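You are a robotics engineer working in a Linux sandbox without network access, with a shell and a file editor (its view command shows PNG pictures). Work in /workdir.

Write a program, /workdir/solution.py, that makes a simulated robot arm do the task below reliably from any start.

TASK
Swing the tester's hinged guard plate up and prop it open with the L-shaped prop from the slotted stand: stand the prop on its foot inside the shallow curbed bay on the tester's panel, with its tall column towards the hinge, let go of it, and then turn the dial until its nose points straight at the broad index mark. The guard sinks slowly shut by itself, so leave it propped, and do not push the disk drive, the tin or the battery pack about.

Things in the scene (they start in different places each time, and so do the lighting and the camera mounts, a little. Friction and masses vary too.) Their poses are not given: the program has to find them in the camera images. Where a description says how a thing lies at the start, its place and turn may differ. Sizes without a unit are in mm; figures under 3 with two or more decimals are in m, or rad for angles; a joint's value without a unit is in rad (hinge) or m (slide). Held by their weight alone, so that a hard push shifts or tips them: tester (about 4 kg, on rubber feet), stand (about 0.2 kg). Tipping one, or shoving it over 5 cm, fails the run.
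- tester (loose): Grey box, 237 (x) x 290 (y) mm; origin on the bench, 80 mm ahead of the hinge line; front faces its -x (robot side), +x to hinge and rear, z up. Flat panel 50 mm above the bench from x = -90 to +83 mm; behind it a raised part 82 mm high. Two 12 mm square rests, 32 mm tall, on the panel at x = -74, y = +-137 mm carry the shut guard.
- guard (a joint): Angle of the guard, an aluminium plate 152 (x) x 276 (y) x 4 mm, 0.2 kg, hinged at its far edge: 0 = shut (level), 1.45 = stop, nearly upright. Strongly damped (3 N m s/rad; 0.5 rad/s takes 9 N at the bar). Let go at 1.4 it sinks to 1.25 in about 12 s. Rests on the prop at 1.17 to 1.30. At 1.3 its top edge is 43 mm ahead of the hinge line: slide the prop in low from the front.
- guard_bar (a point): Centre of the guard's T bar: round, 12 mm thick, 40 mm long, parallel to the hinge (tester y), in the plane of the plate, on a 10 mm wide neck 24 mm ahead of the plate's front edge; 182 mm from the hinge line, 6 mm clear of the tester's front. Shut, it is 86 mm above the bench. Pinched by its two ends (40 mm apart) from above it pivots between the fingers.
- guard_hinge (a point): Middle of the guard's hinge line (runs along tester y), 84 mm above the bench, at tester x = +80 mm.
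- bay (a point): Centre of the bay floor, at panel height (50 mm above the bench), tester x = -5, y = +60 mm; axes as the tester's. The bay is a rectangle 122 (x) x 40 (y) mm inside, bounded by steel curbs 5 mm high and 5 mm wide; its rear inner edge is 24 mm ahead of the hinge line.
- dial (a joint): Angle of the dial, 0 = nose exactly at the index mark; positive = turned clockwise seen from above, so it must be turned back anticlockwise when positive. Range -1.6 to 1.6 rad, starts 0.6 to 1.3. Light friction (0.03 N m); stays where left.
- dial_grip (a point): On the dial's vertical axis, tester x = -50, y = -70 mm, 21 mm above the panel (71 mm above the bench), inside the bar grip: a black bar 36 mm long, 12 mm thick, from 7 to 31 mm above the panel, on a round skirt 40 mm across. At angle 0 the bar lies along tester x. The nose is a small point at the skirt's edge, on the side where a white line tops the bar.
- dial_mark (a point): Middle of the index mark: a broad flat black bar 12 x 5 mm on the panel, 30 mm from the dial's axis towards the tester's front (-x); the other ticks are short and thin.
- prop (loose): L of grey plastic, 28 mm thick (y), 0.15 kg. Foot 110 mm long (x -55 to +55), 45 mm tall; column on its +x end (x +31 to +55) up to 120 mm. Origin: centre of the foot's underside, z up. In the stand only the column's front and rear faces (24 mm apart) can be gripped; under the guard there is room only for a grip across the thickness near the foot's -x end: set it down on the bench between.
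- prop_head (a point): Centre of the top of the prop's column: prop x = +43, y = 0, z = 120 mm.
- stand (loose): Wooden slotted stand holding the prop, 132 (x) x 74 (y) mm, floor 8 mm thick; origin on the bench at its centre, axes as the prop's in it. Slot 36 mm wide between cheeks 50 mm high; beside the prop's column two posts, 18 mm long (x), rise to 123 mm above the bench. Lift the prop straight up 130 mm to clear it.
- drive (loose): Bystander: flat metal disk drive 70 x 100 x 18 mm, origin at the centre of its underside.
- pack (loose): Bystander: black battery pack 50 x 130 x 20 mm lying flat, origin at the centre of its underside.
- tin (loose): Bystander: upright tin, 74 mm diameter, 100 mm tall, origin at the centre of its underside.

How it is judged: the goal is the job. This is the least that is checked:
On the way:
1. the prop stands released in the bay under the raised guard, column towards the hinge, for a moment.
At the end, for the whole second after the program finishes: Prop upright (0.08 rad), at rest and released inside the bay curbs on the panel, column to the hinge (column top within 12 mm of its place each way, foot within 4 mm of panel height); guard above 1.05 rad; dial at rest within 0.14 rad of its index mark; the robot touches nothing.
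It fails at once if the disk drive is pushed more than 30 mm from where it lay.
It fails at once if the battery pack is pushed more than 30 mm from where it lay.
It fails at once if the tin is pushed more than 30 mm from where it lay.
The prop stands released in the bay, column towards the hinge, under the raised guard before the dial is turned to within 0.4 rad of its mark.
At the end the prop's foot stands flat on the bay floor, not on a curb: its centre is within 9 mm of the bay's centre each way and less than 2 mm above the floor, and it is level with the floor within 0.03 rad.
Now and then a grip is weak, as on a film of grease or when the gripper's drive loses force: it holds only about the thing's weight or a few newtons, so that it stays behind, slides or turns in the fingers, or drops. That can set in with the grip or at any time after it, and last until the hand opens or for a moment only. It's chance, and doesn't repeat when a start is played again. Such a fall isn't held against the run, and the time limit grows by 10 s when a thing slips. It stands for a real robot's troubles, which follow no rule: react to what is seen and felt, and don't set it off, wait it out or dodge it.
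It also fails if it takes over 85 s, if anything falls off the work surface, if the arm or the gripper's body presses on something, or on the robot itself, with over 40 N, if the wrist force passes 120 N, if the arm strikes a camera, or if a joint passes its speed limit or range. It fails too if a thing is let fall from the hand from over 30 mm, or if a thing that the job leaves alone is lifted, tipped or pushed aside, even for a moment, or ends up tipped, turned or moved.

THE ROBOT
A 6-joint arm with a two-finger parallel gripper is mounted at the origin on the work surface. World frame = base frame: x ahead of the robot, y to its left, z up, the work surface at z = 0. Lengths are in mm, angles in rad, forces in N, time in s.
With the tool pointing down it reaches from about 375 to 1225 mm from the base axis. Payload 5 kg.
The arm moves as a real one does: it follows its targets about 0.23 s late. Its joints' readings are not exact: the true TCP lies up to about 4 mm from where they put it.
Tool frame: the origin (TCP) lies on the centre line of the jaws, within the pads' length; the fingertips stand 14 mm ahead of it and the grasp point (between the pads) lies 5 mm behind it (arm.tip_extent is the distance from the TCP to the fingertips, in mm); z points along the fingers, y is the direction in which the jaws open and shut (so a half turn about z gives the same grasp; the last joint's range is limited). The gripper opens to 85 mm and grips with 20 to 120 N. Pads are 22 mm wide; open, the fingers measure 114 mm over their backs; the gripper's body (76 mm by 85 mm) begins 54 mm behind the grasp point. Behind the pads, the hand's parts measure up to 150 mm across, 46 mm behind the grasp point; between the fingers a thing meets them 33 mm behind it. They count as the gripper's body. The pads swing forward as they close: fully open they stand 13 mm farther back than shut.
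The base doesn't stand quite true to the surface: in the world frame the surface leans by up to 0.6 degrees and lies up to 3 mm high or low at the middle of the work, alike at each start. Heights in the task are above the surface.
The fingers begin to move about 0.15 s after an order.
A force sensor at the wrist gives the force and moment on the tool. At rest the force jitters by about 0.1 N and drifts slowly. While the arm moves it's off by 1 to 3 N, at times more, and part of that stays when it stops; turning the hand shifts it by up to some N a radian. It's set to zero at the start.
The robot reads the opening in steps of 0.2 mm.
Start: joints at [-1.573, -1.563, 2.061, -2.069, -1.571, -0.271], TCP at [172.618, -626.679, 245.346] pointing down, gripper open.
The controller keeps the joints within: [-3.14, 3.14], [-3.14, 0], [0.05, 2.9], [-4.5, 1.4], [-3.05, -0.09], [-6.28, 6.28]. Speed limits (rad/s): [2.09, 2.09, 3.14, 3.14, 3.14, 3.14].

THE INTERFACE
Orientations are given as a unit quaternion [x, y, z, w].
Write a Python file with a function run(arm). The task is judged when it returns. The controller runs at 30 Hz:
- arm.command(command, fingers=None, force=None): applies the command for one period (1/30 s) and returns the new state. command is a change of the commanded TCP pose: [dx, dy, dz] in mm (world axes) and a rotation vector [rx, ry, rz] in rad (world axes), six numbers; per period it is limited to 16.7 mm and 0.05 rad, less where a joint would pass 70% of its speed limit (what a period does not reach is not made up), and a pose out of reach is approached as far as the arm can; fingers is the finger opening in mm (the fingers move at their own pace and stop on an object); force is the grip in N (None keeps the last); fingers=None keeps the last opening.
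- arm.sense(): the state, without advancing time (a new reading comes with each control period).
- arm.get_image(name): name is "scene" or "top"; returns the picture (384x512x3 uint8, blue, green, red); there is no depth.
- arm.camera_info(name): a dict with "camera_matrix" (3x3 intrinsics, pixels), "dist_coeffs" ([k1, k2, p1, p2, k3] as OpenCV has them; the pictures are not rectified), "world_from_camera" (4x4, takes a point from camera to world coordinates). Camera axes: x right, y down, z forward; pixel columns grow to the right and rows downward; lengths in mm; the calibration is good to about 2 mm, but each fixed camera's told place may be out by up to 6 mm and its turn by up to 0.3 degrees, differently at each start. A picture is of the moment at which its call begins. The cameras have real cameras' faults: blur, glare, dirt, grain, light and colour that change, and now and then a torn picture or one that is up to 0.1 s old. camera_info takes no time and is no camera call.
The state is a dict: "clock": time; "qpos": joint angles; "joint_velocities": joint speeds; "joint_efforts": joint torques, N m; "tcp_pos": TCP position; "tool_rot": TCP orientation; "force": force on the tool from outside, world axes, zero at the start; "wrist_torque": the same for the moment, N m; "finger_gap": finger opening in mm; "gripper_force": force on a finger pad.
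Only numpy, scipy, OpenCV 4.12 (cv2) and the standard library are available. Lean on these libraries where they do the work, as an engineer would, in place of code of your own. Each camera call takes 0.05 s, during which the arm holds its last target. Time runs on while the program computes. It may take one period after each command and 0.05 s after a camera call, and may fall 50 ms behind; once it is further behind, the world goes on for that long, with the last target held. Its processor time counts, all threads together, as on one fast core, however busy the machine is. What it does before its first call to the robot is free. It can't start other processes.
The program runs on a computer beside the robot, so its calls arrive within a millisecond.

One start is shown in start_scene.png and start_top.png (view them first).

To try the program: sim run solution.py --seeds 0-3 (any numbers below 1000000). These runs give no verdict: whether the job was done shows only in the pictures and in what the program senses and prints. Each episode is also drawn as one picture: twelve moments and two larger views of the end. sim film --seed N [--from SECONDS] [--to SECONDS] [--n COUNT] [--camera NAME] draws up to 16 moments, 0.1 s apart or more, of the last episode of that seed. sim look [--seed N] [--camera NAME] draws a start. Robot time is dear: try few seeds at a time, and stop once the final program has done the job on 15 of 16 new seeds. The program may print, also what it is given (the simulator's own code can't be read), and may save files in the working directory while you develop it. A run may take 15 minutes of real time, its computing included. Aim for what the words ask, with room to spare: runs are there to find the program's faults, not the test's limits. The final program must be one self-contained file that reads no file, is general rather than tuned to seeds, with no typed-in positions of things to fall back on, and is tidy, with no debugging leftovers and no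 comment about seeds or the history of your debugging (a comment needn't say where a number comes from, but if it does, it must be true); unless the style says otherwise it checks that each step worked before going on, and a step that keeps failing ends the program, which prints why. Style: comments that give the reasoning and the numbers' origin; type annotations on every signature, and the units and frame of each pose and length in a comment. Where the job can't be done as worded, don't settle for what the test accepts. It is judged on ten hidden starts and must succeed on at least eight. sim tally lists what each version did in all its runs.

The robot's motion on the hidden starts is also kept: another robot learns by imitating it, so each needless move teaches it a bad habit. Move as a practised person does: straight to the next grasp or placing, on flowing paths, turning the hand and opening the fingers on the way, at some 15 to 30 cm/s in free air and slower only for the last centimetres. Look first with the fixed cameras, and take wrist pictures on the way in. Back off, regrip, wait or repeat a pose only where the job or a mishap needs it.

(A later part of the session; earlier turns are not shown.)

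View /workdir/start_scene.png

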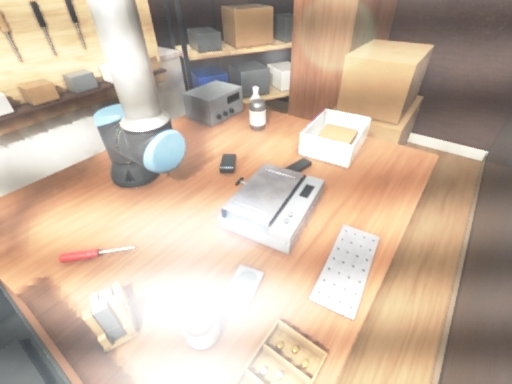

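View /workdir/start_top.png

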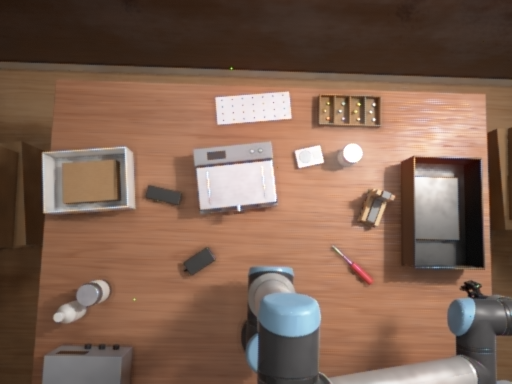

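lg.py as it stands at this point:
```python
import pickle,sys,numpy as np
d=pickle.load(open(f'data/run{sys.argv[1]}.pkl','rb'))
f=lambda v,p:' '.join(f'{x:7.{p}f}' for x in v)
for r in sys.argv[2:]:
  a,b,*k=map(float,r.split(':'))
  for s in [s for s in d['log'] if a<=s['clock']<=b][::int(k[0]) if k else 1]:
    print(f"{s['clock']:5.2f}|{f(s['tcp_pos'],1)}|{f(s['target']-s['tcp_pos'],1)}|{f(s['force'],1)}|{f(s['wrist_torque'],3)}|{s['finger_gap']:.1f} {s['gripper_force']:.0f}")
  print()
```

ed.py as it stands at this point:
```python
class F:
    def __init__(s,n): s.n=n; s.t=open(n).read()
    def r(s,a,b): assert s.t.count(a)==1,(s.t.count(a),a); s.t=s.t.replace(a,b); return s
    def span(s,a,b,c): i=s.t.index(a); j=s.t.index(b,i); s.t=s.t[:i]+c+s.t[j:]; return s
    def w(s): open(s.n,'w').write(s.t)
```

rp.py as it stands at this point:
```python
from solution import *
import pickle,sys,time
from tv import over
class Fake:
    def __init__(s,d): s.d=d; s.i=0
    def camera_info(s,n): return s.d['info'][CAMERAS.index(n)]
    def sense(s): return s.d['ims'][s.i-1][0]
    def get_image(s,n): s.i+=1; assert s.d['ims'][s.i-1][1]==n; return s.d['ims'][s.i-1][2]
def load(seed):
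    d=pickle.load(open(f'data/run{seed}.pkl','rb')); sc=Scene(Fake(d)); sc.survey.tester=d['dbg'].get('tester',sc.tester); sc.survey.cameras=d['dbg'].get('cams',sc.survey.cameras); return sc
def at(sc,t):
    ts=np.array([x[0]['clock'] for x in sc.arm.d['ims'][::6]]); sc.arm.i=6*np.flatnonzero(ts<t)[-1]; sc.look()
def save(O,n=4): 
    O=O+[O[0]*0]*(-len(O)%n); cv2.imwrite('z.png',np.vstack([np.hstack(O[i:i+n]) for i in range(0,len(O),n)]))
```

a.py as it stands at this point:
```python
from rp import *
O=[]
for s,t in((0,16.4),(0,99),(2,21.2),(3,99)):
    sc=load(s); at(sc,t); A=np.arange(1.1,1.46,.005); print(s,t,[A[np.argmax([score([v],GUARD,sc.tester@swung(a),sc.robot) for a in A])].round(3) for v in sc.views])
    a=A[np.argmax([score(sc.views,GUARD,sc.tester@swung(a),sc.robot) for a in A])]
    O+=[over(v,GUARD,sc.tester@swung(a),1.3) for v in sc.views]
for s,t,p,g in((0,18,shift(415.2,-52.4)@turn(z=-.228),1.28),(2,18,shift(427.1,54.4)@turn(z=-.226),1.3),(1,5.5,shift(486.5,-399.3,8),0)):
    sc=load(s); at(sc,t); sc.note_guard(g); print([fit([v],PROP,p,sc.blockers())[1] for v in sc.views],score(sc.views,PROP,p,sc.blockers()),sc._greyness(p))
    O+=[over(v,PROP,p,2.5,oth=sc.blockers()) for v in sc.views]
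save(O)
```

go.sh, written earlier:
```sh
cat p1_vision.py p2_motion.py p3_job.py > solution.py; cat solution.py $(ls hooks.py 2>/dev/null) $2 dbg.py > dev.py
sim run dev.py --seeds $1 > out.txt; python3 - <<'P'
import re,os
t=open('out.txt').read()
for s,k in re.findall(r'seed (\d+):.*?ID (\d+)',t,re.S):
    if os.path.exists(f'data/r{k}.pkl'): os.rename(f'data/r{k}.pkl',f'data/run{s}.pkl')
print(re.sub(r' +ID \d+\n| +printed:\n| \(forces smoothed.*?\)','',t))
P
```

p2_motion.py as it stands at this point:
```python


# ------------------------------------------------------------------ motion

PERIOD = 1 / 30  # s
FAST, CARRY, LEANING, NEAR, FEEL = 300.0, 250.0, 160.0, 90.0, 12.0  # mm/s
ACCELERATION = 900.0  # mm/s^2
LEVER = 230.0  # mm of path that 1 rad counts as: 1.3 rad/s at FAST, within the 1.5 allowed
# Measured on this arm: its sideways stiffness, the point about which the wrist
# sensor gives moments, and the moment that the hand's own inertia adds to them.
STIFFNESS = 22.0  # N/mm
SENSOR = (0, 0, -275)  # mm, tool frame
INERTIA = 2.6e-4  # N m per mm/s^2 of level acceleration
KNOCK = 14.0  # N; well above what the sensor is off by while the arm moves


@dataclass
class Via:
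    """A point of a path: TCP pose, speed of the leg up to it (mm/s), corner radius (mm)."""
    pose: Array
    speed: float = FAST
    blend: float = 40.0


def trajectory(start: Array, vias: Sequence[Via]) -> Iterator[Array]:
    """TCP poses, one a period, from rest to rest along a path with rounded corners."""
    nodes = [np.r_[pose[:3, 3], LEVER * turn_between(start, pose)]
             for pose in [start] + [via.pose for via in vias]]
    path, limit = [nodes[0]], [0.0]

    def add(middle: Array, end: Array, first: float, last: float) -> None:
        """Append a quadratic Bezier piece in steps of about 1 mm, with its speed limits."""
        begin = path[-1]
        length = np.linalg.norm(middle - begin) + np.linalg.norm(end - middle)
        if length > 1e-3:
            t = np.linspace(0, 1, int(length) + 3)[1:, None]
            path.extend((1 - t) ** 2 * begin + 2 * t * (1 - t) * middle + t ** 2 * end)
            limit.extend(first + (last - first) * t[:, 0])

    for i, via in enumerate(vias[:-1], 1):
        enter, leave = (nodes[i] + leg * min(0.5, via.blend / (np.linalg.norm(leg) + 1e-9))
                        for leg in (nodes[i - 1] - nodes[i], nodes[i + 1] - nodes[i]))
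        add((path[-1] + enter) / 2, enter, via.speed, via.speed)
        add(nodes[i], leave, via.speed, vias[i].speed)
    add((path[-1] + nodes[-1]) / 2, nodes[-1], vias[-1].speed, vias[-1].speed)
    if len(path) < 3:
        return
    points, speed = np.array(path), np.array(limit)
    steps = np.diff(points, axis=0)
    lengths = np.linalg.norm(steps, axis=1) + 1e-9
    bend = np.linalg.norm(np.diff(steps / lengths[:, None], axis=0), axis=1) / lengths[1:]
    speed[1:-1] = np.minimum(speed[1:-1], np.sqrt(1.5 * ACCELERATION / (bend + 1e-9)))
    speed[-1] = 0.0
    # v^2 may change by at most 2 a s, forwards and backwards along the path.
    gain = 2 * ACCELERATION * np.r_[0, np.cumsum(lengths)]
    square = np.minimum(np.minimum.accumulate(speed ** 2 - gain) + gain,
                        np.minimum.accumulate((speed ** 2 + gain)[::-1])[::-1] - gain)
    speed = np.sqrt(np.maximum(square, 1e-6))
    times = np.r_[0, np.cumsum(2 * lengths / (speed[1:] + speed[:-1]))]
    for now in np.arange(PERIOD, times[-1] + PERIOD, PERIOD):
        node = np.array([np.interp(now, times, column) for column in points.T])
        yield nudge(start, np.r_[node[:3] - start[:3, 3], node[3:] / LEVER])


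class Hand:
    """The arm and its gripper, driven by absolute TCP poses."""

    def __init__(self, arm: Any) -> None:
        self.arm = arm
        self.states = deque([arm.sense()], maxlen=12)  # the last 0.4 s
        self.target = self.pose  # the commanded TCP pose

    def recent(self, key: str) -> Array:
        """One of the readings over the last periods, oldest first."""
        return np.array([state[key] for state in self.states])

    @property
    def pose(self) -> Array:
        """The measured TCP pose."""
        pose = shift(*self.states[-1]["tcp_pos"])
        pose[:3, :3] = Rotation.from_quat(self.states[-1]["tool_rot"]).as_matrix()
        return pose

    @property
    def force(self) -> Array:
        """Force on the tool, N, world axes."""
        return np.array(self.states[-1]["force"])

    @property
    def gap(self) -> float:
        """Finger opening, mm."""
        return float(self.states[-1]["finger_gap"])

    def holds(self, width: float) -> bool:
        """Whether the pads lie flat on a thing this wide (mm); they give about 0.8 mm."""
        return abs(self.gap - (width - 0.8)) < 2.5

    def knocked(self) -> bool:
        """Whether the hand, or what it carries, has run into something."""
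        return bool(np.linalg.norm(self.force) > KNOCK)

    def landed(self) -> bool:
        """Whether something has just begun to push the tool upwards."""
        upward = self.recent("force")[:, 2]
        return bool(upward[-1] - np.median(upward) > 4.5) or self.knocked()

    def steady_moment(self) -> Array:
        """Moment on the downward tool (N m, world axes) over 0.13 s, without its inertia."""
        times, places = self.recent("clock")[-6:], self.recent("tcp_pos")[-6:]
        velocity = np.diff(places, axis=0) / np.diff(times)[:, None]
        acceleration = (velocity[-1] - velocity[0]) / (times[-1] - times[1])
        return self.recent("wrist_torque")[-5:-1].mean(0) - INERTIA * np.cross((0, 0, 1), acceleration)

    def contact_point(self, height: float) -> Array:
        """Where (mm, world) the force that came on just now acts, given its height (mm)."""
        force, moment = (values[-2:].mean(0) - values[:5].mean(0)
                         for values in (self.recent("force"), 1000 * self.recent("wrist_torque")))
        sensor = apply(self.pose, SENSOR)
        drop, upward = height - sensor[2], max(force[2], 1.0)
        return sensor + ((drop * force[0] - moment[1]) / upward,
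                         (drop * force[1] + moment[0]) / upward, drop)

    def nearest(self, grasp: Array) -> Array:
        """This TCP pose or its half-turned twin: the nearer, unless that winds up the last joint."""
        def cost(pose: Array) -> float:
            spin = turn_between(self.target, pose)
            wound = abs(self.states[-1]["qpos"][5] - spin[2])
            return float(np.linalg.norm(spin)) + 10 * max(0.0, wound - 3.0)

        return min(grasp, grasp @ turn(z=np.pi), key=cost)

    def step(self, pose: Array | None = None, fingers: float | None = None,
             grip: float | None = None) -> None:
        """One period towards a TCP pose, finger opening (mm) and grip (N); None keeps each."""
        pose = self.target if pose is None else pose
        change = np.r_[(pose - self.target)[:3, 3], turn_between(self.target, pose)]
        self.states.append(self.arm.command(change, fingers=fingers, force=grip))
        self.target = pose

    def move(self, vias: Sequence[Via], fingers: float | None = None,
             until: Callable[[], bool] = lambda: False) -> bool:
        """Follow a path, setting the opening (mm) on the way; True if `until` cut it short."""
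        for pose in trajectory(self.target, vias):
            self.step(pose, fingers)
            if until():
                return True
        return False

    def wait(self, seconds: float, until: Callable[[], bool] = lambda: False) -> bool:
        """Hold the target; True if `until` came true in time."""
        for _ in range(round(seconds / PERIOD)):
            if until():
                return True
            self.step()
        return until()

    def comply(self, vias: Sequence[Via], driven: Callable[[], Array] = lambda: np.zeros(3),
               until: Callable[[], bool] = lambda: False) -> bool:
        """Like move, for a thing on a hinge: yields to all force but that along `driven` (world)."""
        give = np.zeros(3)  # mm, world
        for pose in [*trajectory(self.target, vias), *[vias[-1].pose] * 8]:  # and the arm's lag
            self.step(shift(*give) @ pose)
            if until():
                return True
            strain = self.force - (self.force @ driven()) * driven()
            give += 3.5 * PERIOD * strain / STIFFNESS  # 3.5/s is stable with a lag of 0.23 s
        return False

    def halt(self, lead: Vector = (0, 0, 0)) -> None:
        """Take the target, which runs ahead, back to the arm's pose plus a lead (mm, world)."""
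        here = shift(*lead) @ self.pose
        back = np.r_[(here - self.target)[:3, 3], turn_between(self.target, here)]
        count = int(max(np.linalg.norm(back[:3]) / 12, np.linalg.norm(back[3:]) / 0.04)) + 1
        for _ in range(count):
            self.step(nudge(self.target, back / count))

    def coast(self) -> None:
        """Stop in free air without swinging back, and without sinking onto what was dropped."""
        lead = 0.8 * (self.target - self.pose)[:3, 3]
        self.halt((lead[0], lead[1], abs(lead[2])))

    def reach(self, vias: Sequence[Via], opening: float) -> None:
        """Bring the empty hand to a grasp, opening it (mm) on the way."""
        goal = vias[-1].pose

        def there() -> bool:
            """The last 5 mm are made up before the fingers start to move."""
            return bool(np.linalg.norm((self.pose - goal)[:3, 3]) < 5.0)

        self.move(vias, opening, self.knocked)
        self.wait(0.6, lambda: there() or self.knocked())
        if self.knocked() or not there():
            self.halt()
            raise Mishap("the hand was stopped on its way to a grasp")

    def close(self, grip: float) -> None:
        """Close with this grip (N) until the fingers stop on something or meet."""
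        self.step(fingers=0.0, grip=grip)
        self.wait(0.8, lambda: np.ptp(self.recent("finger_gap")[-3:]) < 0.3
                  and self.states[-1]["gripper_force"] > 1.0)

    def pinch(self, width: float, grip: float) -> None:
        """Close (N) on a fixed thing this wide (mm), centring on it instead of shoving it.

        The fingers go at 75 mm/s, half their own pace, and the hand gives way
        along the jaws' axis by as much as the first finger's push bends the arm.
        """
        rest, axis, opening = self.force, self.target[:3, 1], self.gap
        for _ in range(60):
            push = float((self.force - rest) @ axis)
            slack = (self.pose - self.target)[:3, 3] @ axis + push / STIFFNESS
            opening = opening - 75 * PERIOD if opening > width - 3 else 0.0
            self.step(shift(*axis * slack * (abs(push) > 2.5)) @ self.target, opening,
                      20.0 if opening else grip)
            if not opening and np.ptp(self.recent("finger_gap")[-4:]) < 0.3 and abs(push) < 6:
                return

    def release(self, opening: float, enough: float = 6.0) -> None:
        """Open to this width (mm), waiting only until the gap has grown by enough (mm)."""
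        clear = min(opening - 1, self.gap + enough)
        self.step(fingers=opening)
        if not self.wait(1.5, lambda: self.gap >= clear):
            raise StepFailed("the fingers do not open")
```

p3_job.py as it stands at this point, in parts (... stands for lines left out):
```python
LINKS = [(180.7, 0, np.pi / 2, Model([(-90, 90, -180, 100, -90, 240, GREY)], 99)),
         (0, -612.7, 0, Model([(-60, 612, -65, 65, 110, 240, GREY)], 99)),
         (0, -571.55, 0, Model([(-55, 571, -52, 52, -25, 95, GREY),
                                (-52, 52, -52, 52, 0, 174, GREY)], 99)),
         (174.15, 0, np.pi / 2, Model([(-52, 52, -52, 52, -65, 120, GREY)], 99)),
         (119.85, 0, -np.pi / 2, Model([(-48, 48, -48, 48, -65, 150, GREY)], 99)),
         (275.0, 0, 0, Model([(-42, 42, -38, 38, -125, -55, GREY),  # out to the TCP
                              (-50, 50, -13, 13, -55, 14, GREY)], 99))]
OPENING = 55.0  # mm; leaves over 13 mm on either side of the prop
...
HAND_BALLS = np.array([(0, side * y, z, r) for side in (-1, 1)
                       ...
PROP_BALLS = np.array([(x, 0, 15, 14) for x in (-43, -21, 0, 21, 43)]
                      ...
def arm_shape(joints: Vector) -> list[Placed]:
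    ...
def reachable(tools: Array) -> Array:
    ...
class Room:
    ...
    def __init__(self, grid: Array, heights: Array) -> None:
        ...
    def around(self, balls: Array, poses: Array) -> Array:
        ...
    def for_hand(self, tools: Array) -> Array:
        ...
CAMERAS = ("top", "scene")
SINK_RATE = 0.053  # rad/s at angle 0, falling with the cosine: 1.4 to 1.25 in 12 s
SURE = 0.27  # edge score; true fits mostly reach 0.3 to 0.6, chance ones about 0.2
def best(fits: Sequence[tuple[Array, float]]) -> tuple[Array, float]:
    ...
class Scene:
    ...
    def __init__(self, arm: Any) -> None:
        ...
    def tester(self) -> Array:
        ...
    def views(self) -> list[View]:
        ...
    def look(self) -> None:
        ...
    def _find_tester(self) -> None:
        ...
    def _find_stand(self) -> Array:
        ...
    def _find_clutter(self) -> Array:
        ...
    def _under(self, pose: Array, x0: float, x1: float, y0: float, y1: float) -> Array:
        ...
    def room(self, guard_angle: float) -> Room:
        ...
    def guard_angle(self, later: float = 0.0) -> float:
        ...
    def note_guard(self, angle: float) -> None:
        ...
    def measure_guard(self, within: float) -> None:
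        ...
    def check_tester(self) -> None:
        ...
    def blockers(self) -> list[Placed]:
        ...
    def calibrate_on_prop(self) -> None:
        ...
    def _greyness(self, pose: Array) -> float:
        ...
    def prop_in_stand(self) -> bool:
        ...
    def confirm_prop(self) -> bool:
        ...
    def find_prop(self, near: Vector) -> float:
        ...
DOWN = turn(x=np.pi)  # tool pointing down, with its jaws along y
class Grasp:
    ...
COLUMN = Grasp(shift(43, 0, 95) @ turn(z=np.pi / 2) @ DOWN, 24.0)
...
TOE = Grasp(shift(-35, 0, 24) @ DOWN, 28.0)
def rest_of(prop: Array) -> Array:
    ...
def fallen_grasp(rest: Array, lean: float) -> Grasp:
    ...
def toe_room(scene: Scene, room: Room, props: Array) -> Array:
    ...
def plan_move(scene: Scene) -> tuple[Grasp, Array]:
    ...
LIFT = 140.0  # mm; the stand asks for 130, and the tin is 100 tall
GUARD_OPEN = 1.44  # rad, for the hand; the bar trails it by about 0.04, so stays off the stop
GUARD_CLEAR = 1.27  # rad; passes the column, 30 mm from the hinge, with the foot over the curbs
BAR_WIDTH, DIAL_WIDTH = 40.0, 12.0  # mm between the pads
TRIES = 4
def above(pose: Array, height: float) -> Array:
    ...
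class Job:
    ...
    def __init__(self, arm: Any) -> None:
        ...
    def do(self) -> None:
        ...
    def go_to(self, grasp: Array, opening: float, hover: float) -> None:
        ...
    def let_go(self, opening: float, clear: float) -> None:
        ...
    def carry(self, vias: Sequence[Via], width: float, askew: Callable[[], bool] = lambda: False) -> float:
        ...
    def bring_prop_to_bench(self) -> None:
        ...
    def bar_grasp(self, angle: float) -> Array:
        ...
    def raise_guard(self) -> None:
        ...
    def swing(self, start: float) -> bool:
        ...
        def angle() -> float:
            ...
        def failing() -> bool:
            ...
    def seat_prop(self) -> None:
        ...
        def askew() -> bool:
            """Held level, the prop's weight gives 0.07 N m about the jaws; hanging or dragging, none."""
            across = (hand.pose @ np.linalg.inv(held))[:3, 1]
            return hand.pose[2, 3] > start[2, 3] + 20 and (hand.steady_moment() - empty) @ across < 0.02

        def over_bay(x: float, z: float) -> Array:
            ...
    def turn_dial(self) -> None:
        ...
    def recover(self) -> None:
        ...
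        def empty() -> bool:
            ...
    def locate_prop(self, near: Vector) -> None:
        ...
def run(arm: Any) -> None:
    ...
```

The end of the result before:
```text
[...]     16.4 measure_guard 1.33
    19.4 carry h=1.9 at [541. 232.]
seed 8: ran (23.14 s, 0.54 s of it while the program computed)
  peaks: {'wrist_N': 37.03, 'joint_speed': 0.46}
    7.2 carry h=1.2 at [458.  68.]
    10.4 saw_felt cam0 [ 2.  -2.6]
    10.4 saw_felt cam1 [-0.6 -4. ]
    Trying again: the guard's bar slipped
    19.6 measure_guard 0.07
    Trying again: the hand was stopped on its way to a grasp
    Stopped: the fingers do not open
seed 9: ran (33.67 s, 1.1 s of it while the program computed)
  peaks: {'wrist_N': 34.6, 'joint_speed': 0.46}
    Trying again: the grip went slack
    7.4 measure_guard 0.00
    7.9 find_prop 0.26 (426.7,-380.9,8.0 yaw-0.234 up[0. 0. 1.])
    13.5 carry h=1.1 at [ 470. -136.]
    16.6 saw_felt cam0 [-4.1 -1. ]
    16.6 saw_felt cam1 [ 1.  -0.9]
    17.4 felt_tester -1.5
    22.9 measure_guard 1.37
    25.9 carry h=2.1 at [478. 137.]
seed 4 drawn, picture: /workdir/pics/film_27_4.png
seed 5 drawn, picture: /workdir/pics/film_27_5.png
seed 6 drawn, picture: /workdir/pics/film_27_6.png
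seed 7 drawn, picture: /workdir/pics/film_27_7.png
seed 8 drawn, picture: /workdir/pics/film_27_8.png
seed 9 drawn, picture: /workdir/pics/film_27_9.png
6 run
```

```bash
cd /workdir; python3 lg.py 5 9.4:11.5:3 11.5:22:15; python3 lg.py 8 9.6:12:6;  python3 lg.py 6 6.3:6.9:2
```

View /workdir/pics/film_27_5.png

```text
 9.43|  424.0   249.8   130.7|   -1.7     7.0   -31.7|    2.4    -1.1    -0.0| -0.060  -0.201   0.051|67.9 0
 9.53|  423.3   253.6   117.0|   -1.0     3.2   -27.4|    3.1    -2.5    -0.9| -0.101  -0.205   0.072|67.9 0
 9.62|  423.0   255.4   104.6|   -0.6     1.4   -18.6|    3.7    -2.1    -0.2| -0.107  -0.236   0.084|67.9 0
 9.72|  422.6   256.2    95.3|   -0.2     0.6    -9.3|    4.3    -2.0    -0.7| -0.115  -0.211   0.076|67.9 0
 9.82|  422.4   256.5    90.3|   -0.1     0.3    -4.3|    2.9    -2.3    -0.4| -0.100  -0.207   0.074|67.9 0
10.22|  422.3   256.8    86.2|    0.0     0.0    -0.2|    3.6    -2.5    -0.4| -0.119  -0.225   0.084|67.9 0
10.32|  422.3   256.8    86.1|    0.0    -0.0    -0.1|    3.6    -2.4    -0.0| -0.131  -0.225   0.080|67.9 0
10.43|  422.3   256.8    86.0|    0.0    -0.0    -0.0|    3.2    -1.8    -0.1| -0.105  -0.197   0.070|67.9 0
10.53|  422.3   256.8    86.0|    0.0    -0.0    -0.0|    2.8    -2.0     0.0| -0.099  -0.195   0.074|67.9 0
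10.62|  422.4   256.8    86.0|    0.0    -0.0    -0.0|    3.3    -2.0    -0.3| -0.135  -0.199   0.065|67.9 0
10.72|  422.4   256.8    86.0|    0.0    -0.0    -0.0|    3.8    -2.2     0.1| -0.149  -0.224   0.057|67.9 0
10.82|  422.4   256.8    86.0|    0.0    -0.0    -0.0|    3.5    -1.5     0.1| -0.106  -0.214   0.075|67.9 0
10.93|  422.4   256.8    86.0|    0.0    -0.0     0.0|    2.7    -1.8     0.2| -0.097  -0.202   0.049|67.9 0
11.03|  422.4   256.8    86.0|    0.0    -0.0     0.0|    3.1    -1.6     0.8| -0.111  -0.206   0.048|67.9 0
11.12|  422.4   256.8    86.0|    0.0    -0.0    -0.0|    3.6    -1.8    -0.3| -0.089  -0.202   0.034|67.9 0
11.22|  422.4   256.8    86.0|    0.0    -0.0     0.0|    3.7    -2.3    -0.3| -0.090  -0.219   0.040|67.9 0
11.32|  422.5   256.8    86.0|    0.0    -0.0     0.0|    3.4    -1.7    -0.0| -0.082  -0.210   0.041|67.9 0
11.43|  422.5   256.8    86.0|    0.0    -0.0     0.0|    2.7    -1.3     0.4| -0.068  -0.202   0.035|67.9 0

11.53|  422.5   256.7    86.0|    0.0    -0.0     0.0|    2.2    -1.7    -0.2| -0.181  -0.036  -0.010|67.9 0
12.03|  420.9   256.1    85.1|    1.7     0.7     0.9|  -19.6   -14.5    14.9| -4.221   5.639  -1.075|67.9 11
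12.53|  421.0   256.0    85.0|    1.6     0.7     1.0|  -16.7   -14.7     9.1| -4.058   4.808  -1.026|67.9 9
13.03|  421.3   256.0    85.1|    1.5     0.7     0.9|  -14.8   -15.1     7.5| -4.249   4.074  -0.954|67.9 8
13.53|  421.4   256.0    85.1|    1.4     0.7     0.9|  -16.3   -16.4     8.4| -4.523   4.466  -0.970|67.9 9
14.03|  421.4   256.0    85.1|    1.5     0.7     0.9|  -16.6   -17.0     8.1| -4.558   4.513  -0.891|67.9 9
14.53|  421.4   256.0    85.0|    1.6     0.7     1.0|  -15.2   -12.2     5.5| -3.400   4.115  -0.689|67.9 7
15.03|  421.9   256.2    85.3|    1.1     0.4     0.7|   -8.5    -6.7     1.6| -1.895   2.438  -0.322|67.9 4
15.53|  423.1   255.9    85.9|   -0.0     0.7     0.1|    3.0   -15.0    -1.8| -4.216  -0.909  -0.701|67.9 7
16.02|  424.1   256.0    86.5|   -0.9     0.6    -0.5|    9.4   -13.9    -0.7| -3.712  -2.578  -0.782|67.9 12
16.52|  424.6   256.1    86.7|   -1.4     0.5    -0.7|   13.8   -11.7    -1.5| -3.098  -3.955  -1.131|67.9 21
17.02|  424.9   256.2    86.9|   -1.6     0.4    -0.9|   14.5   -10.4    -1.3| -2.656  -4.092  -1.449|67.9 39
17.52|  424.6   256.1    86.6|   -1.2     0.5    -0.6|   13.3   -11.9    -1.8| -2.718  -3.388  -0.768|67.9 57
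18.02|  424.9   256.2    86.8|   -1.4     0.3    -0.8|   15.2    -7.5    -3.6| -1.886  -3.788  -1.741|67.9 69
18.52|  424.3   256.0    86.5|   -0.8     0.6    -0.5|    2.3   -14.5     8.0| -3.480  -0.105  -4.000|67.9 106
19.32|  424.3   255.9    86.5|   -0.8     0.6    -0.5|    2.5   -15.0     7.6| -3.637  -0.246  -4.205|68.2 109
19.82|  424.4   255.6    86.5|   -0.1     0.3    -0.1|    3.7   -13.1    -6.3| -3.164  -0.460  -3.497|69.4 110
20.32|  424.1   255.2    86.1|    0.2     0.7     0.4|    2.3   -13.7    -5.6| -3.063  -0.161  -2.904|72.4 117
20.82|  424.1   255.2    86.1|    0.2     0.7     0.4|    2.2   -13.6    -5.5| -3.068  -0.157  -2.903|72.4 117

 9.61|  379.0   299.1   137.2|   -4.2    10.3   -29.9|   -1.2     7.2     1.7|  0.118   0.032   0.094|67.9 0
 9.81|  376.0   307.3   111.6|   -1.2     2.0   -24.5|   -0.3     6.6     0.5|  0.042  -0.001   0.110|67.9 0
10.01|  375.0   308.9    92.8|   -0.2     0.4    -6.8|   -0.8     6.9    -0.7|  0.024   0.001   0.108|67.9 0
10.51|  374.8   309.3    86.1|   -0.0     0.0    -0.1|   -0.6     6.7     0.0|  0.014  -0.018   0.097|67.9 0
10.71|  374.8   309.3    86.0|   -0.0    -0.0    -0.0|   -0.8     6.5     0.3|  0.021  -0.006   0.103|67.9 0
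10.91|  374.7   309.3    86.0|   -0.0    -0.0    -0.0|   -1.3     6.1    -0.3|  0.019  -0.001   0.098|67.9 0
11.11|  374.7   309.3    86.0|   -0.0    -0.0     0.0|   -1.2     6.4    -0.5|  0.019  -0.001   0.094|67.9 0
11.31|  374.7   309.3    86.0|   -0.0    -0.0     0.0|   -1.5     6.2     0.5|  0.025  -0.003   0.101|67.9 0
11.51|  374.6   309.3    86.0|   -0.0    -0.0     0.0|   -1.1     5.4     0.2|  0.021  -0.013   0.092|67.9 0
11.71|  374.0   308.8    85.6|    0.5     0.5     0.4|  -11.6    -7.4     6.3| -3.640   2.504  -0.549|67.9 6
11.91|  373.2   308.4    85.1|    1.3     0.9     0.9|  -19.6   -12.7    13.5| -5.075   4.555  -0.923|67.9 10

 6.32|  481.9   -70.2   114.7|   -0.5     0.4   -16.5|    0.7     0.1    -2.5|  0.000  -0.085  -0.008|23.0 82
 6.38|  481.7   -70.0   108.5|   -0.3     0.2   -11.1|    0.3    -0.1    -1.9| -0.005  -0.069  -0.000|23.0 82
 6.45|  481.5   -69.9   104.2|   -0.1     0.1    -7.6|    0.3    -0.9    -2.2| -0.021  -0.082   0.002|23.0 82
 6.52|  481.4   -69.8   101.4|    0.0     0.0    -5.5|    0.1    -0.4    -2.2| -0.012  -0.074   0.010|23.0 82
 6.58|  481.4   -69.8    99.4|    0.0    -0.0    -4.3|    0.7    -0.6    -1.9| -0.004  -0.088  -0.004|23.0 82
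 6.65|  481.6   -69.9    98.0|   -0.1     0.1    -3.8|   -8.8     1.8    31.1|  0.942   3.229   0.003|23.0 87
 6.72|  482.5   -70.5    97.9|   -0.9     0.6     0.5|  -10.8     2.5    45.1|  1.214   4.178   0.003|23.0 89
 6.78|  482.7   -70.6    98.1|   -1.1     0.7     0.4|   -4.9     0.7    25.7|  0.468   1.969   0.002|23.0 86
 6.85|  482.4   -70.4    98.1|   -0.8     0.5     0.3|    1.0    -0.2     0.1| -0.006  -0.057  -0.010|24.3 0
```

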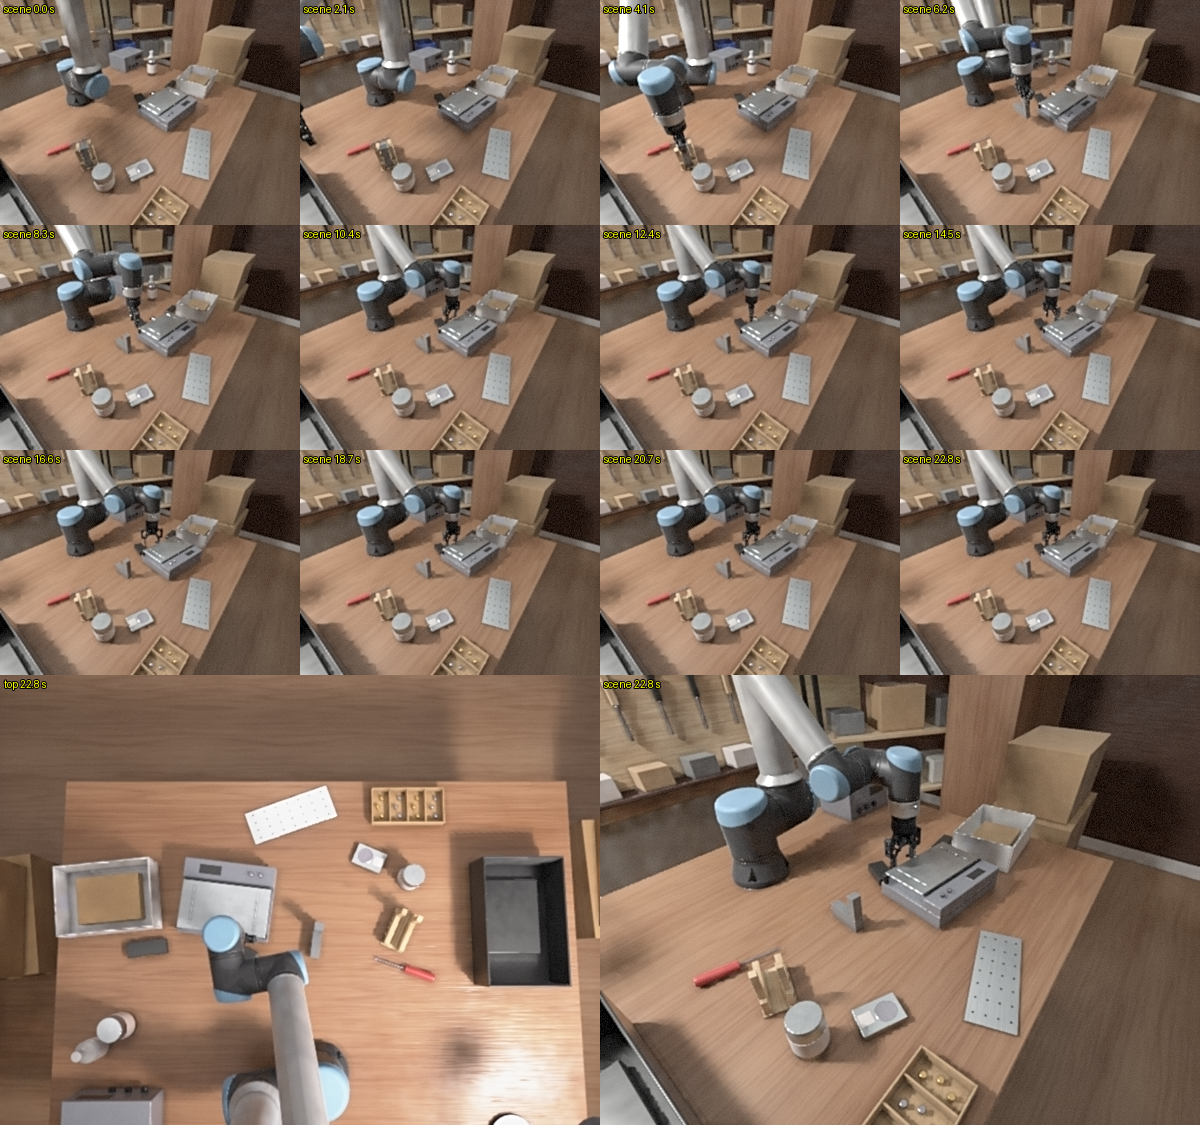

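```bash
cd /workdir; python3 - <<'E'
from ed import F
f=F('p2_motion.py')
f.r("the nearer, unless that winds up the last joint.","the nearer, or in doubt the one that unwinds the wrist.").r("10 * max(0.0, wound - 3.0)","0.2 * wound")
f.r("  # the commanded TCP pose\n","  # the commanded TCP pose\n        self.zero = np.zeros(3)  # N, world; the sensor's offset, which shifts as the hand turns\n")
f.r('''return np.array(self.states[-1]["force"])''','''return self.states[-1]["force"] - self.zero''')
f.r('''on its way to a grasp")
''','''on its way to a grasp")
        self.zero = np.median(self.recent("force"), axis=0)
''').w()
f=F('p3_job.py')
f.r('''            return hand.pose[2, 3] > start[2, 3] + 20 and (hand.steady_moment() - empty) @ across < 0.02''','''            comparable = np.linalg.norm(turn_between(start, hand.pose)) < 0.2  # turning shifts the zero
            lifted = hand.pose[2, 3] > start[2, 3] + 15
            return bool(comparable and lifted and (hand.steady_moment() - empty) @ across < 0.02)''').w()
E
cat > ev.py <<'E'
from rp import *
O=[]
for s in sys.argv[1:]:
    sc=load(s); at(sc,999); top,scn=sc.views
    A=np.arange(1.0,1.46,.005); g=A[np.argmax([score(sc.views,GUARD,sc.tester@swung(a),sc.robot) for a in A])]
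    oth=[(GUARD,sc.tester@swung(g)),*sc.robot]
    T=[fit([v],BODY,sc.tester,oth)[0] for v in sc.views]
    def crop(v,T,c,w,lines):
        c=v.project(apply(T,c)); k=330/w; M=np.array([[k,0,165-k*c[0]],[0,k,165-k*c[1]]])
        im=cv2.warpAffine(v.image,M,(330,330),flags=cv2.INTER_CUBIC); im=np.clip((im-im.min())*255/np.ptp(im),0,255).astype(np.uint8)
        for p in lines: cv2.circle(im,tuple(np.rint(M@[*v.project(apply(T,p)),1]).astype(int)),2,(0,255,0),-1)
        cv2.putText(im,f'{s} g{g:.2f}',(3,18),0,.6,(0,0,255),2); return im
    O+=[crop(top,T[0],(-5,60,70),56,[(-60,46,95),(-60,74,95),(26,46,170),(26,74,170)]),crop(scn,T[1],(-50,-70,70),36,[(-78,-70,81),(-40,-70,81)])]
save(O,6)
E
cat > a.py <<'E'
from rp import *
sc=load(9); at(sc,6); p,q=fit(sc.views,PROP,sc.prop,sc.blockers()); print(q,sc._greyness(p),fit(sc.views,LOADED_STAND,sc.stand,sc.robot)[1])
O=[over(v,PROP,p,2.5,oth=sc.blockers()) for v in sc.views]; at(sc,8); print(sc._greyness(sc.prop)); O+=[over(v,PROP,p,2.5,oth=sc.blockers()) for v in sc.views]; save(O)
E
bash go.sh 5,8,10,11,12,13; python3 a.py; cp z.png z2.png; python3 ev.py 0 1 3 4 5 6 7 8 9 10 11 12 13
```

View /workdir/z.png

View /workdir/z2.png

```text
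seed 5: ran (44.38 s, 0.65 s of it while the program computed)
  peaks: {'wrist_N': 34.29, 'joint_speed': 0.33}
    7.0 carry h=1.2 at [458.   0.]
    10.2 saw_felt cam0 [-1.3 -1.9]
    10.2 saw_felt cam1 [-0.9 -1.9]
    11.0 felt_tester 1.7
    16.5 measure_guard 1.38
    19.1 carry h=14.0 at [490. 311.]
    Trying again: the prop does not reach the floor of the bay
    28.4 felt_tester 0.1
    32.3 measure_guard 1.40
    Trying again: the grip went slack
    34.3 measure_guard 1.38
    37.4 carry h=1.8 at [492. 311.]
seed 8: ran (26.84 s, 0.61 s of it while the program computed)
  peaks: {'wrist_N': 32.02, 'joint_speed': 0.33}
    7.3 carry h=1.2 at [458.  68.]
    10.4 saw_felt cam0 [ 2.1 -2.5]
    10.4 saw_felt cam1 [-0.7 -4. ]
    11.2 felt_tester 2.0
    16.8 measure_guard 1.33
    19.9 carry h=1.9 at [426. 379.]
seed 10: ran (25.77 s, 0.6 s of it while the program computed)
  peaks: {'wrist_N': 24.6, 'joint_speed': 0.31}
    6.5 carry h=1.3 at [ 445. -122.]
    9.6 saw_felt cam1 [-0.5 -0.8]
    10.3 felt_tester -1.2
    15.8 measure_guard 1.33
    18.8 carry h=2.0 at [551. 123.]
seed 11: ran (41.93 s, 1.73 s of it while the program computed)
  peaks: {'wrist_N': 35.16, 'joint_speed': 0.46}
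    Trying again: the grip went slack
    7.6 measure_guard 0.00
    8.1 find_prop 0.26 (460.7,-281.2,8.0 yaw0.202 up[0. 0. 1.])
    Trying again: the grip went slack
    14.5 measure_guard 0.00
    15.0 find_prop 0.31 (460.3,-281.1,8.0 yaw0.202 up[0. 0. 1.])
    22.0 carry h=2.1 at [433. 369.]
    25.2 saw_felt cam0 [-3.7 -8.1]
    26.0 felt_tester 1.8
    31.9 measure_guard 1.37
    TESTER MOVED (1.5,-2.8,0.0 yaw0.009 up[0. 0. 1.])
    35.1 carry h=0.4 at [503. 115.]
seed 12: ran (32.86 s, 1.12 s of it while the program computed)
  peaks: {'wrist_N': 36.05, 'joint_speed': 0.36}
    Trying again: the grip went slack
    7.7 measure_guard 0.00
    8.2 find_prop 0.40 (413.7,-183.6,8.0 yaw0.470 up[0. 0. 1.])
    13.3 carry h=0.6 at [457. -74.]
    16.5 saw_felt cam0 [-1.8 -1.3]
    16.5 saw_felt cam1 [ 1.2 -1.1]
    17.3 felt_tester -0.8
    22.9 measure_guard 1.35
    26.0 carry h=2.1 at [478. 241.]
seed 13: ran (26.16 s, 0.56 s of it while the program computed)
  peaks: {'wrist_N': 31.06, 'joint_speed': 0.29}
    6.9 carry h=1.4 at [482. -20.]
    10.0 saw_felt cam1 [-0.8 -3.5]
    10.8 felt_tester -1.1
    16.3 measure_guard 1.36
    19.3 carry h=2.0 at [535. 242.]
seed 5 drawn, picture: /workdir/pics/film_33_5.png
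seed 8 drawn, picture: /workdir/pics/film_33_8.png
seed 10 drawn, picture: /workdir/pics/film_33_10.png
seed 11 drawn, picture: /workdir/pics/film_33_11.png
seed 12 drawn, picture: /workdir/pics/film_33_12.png
seed 13 drawn, picture: /workdir/pics/film_33_13.png
6 run

0.2956945229297556 0.0 0.26271117091529467
0.7647058823529411
```

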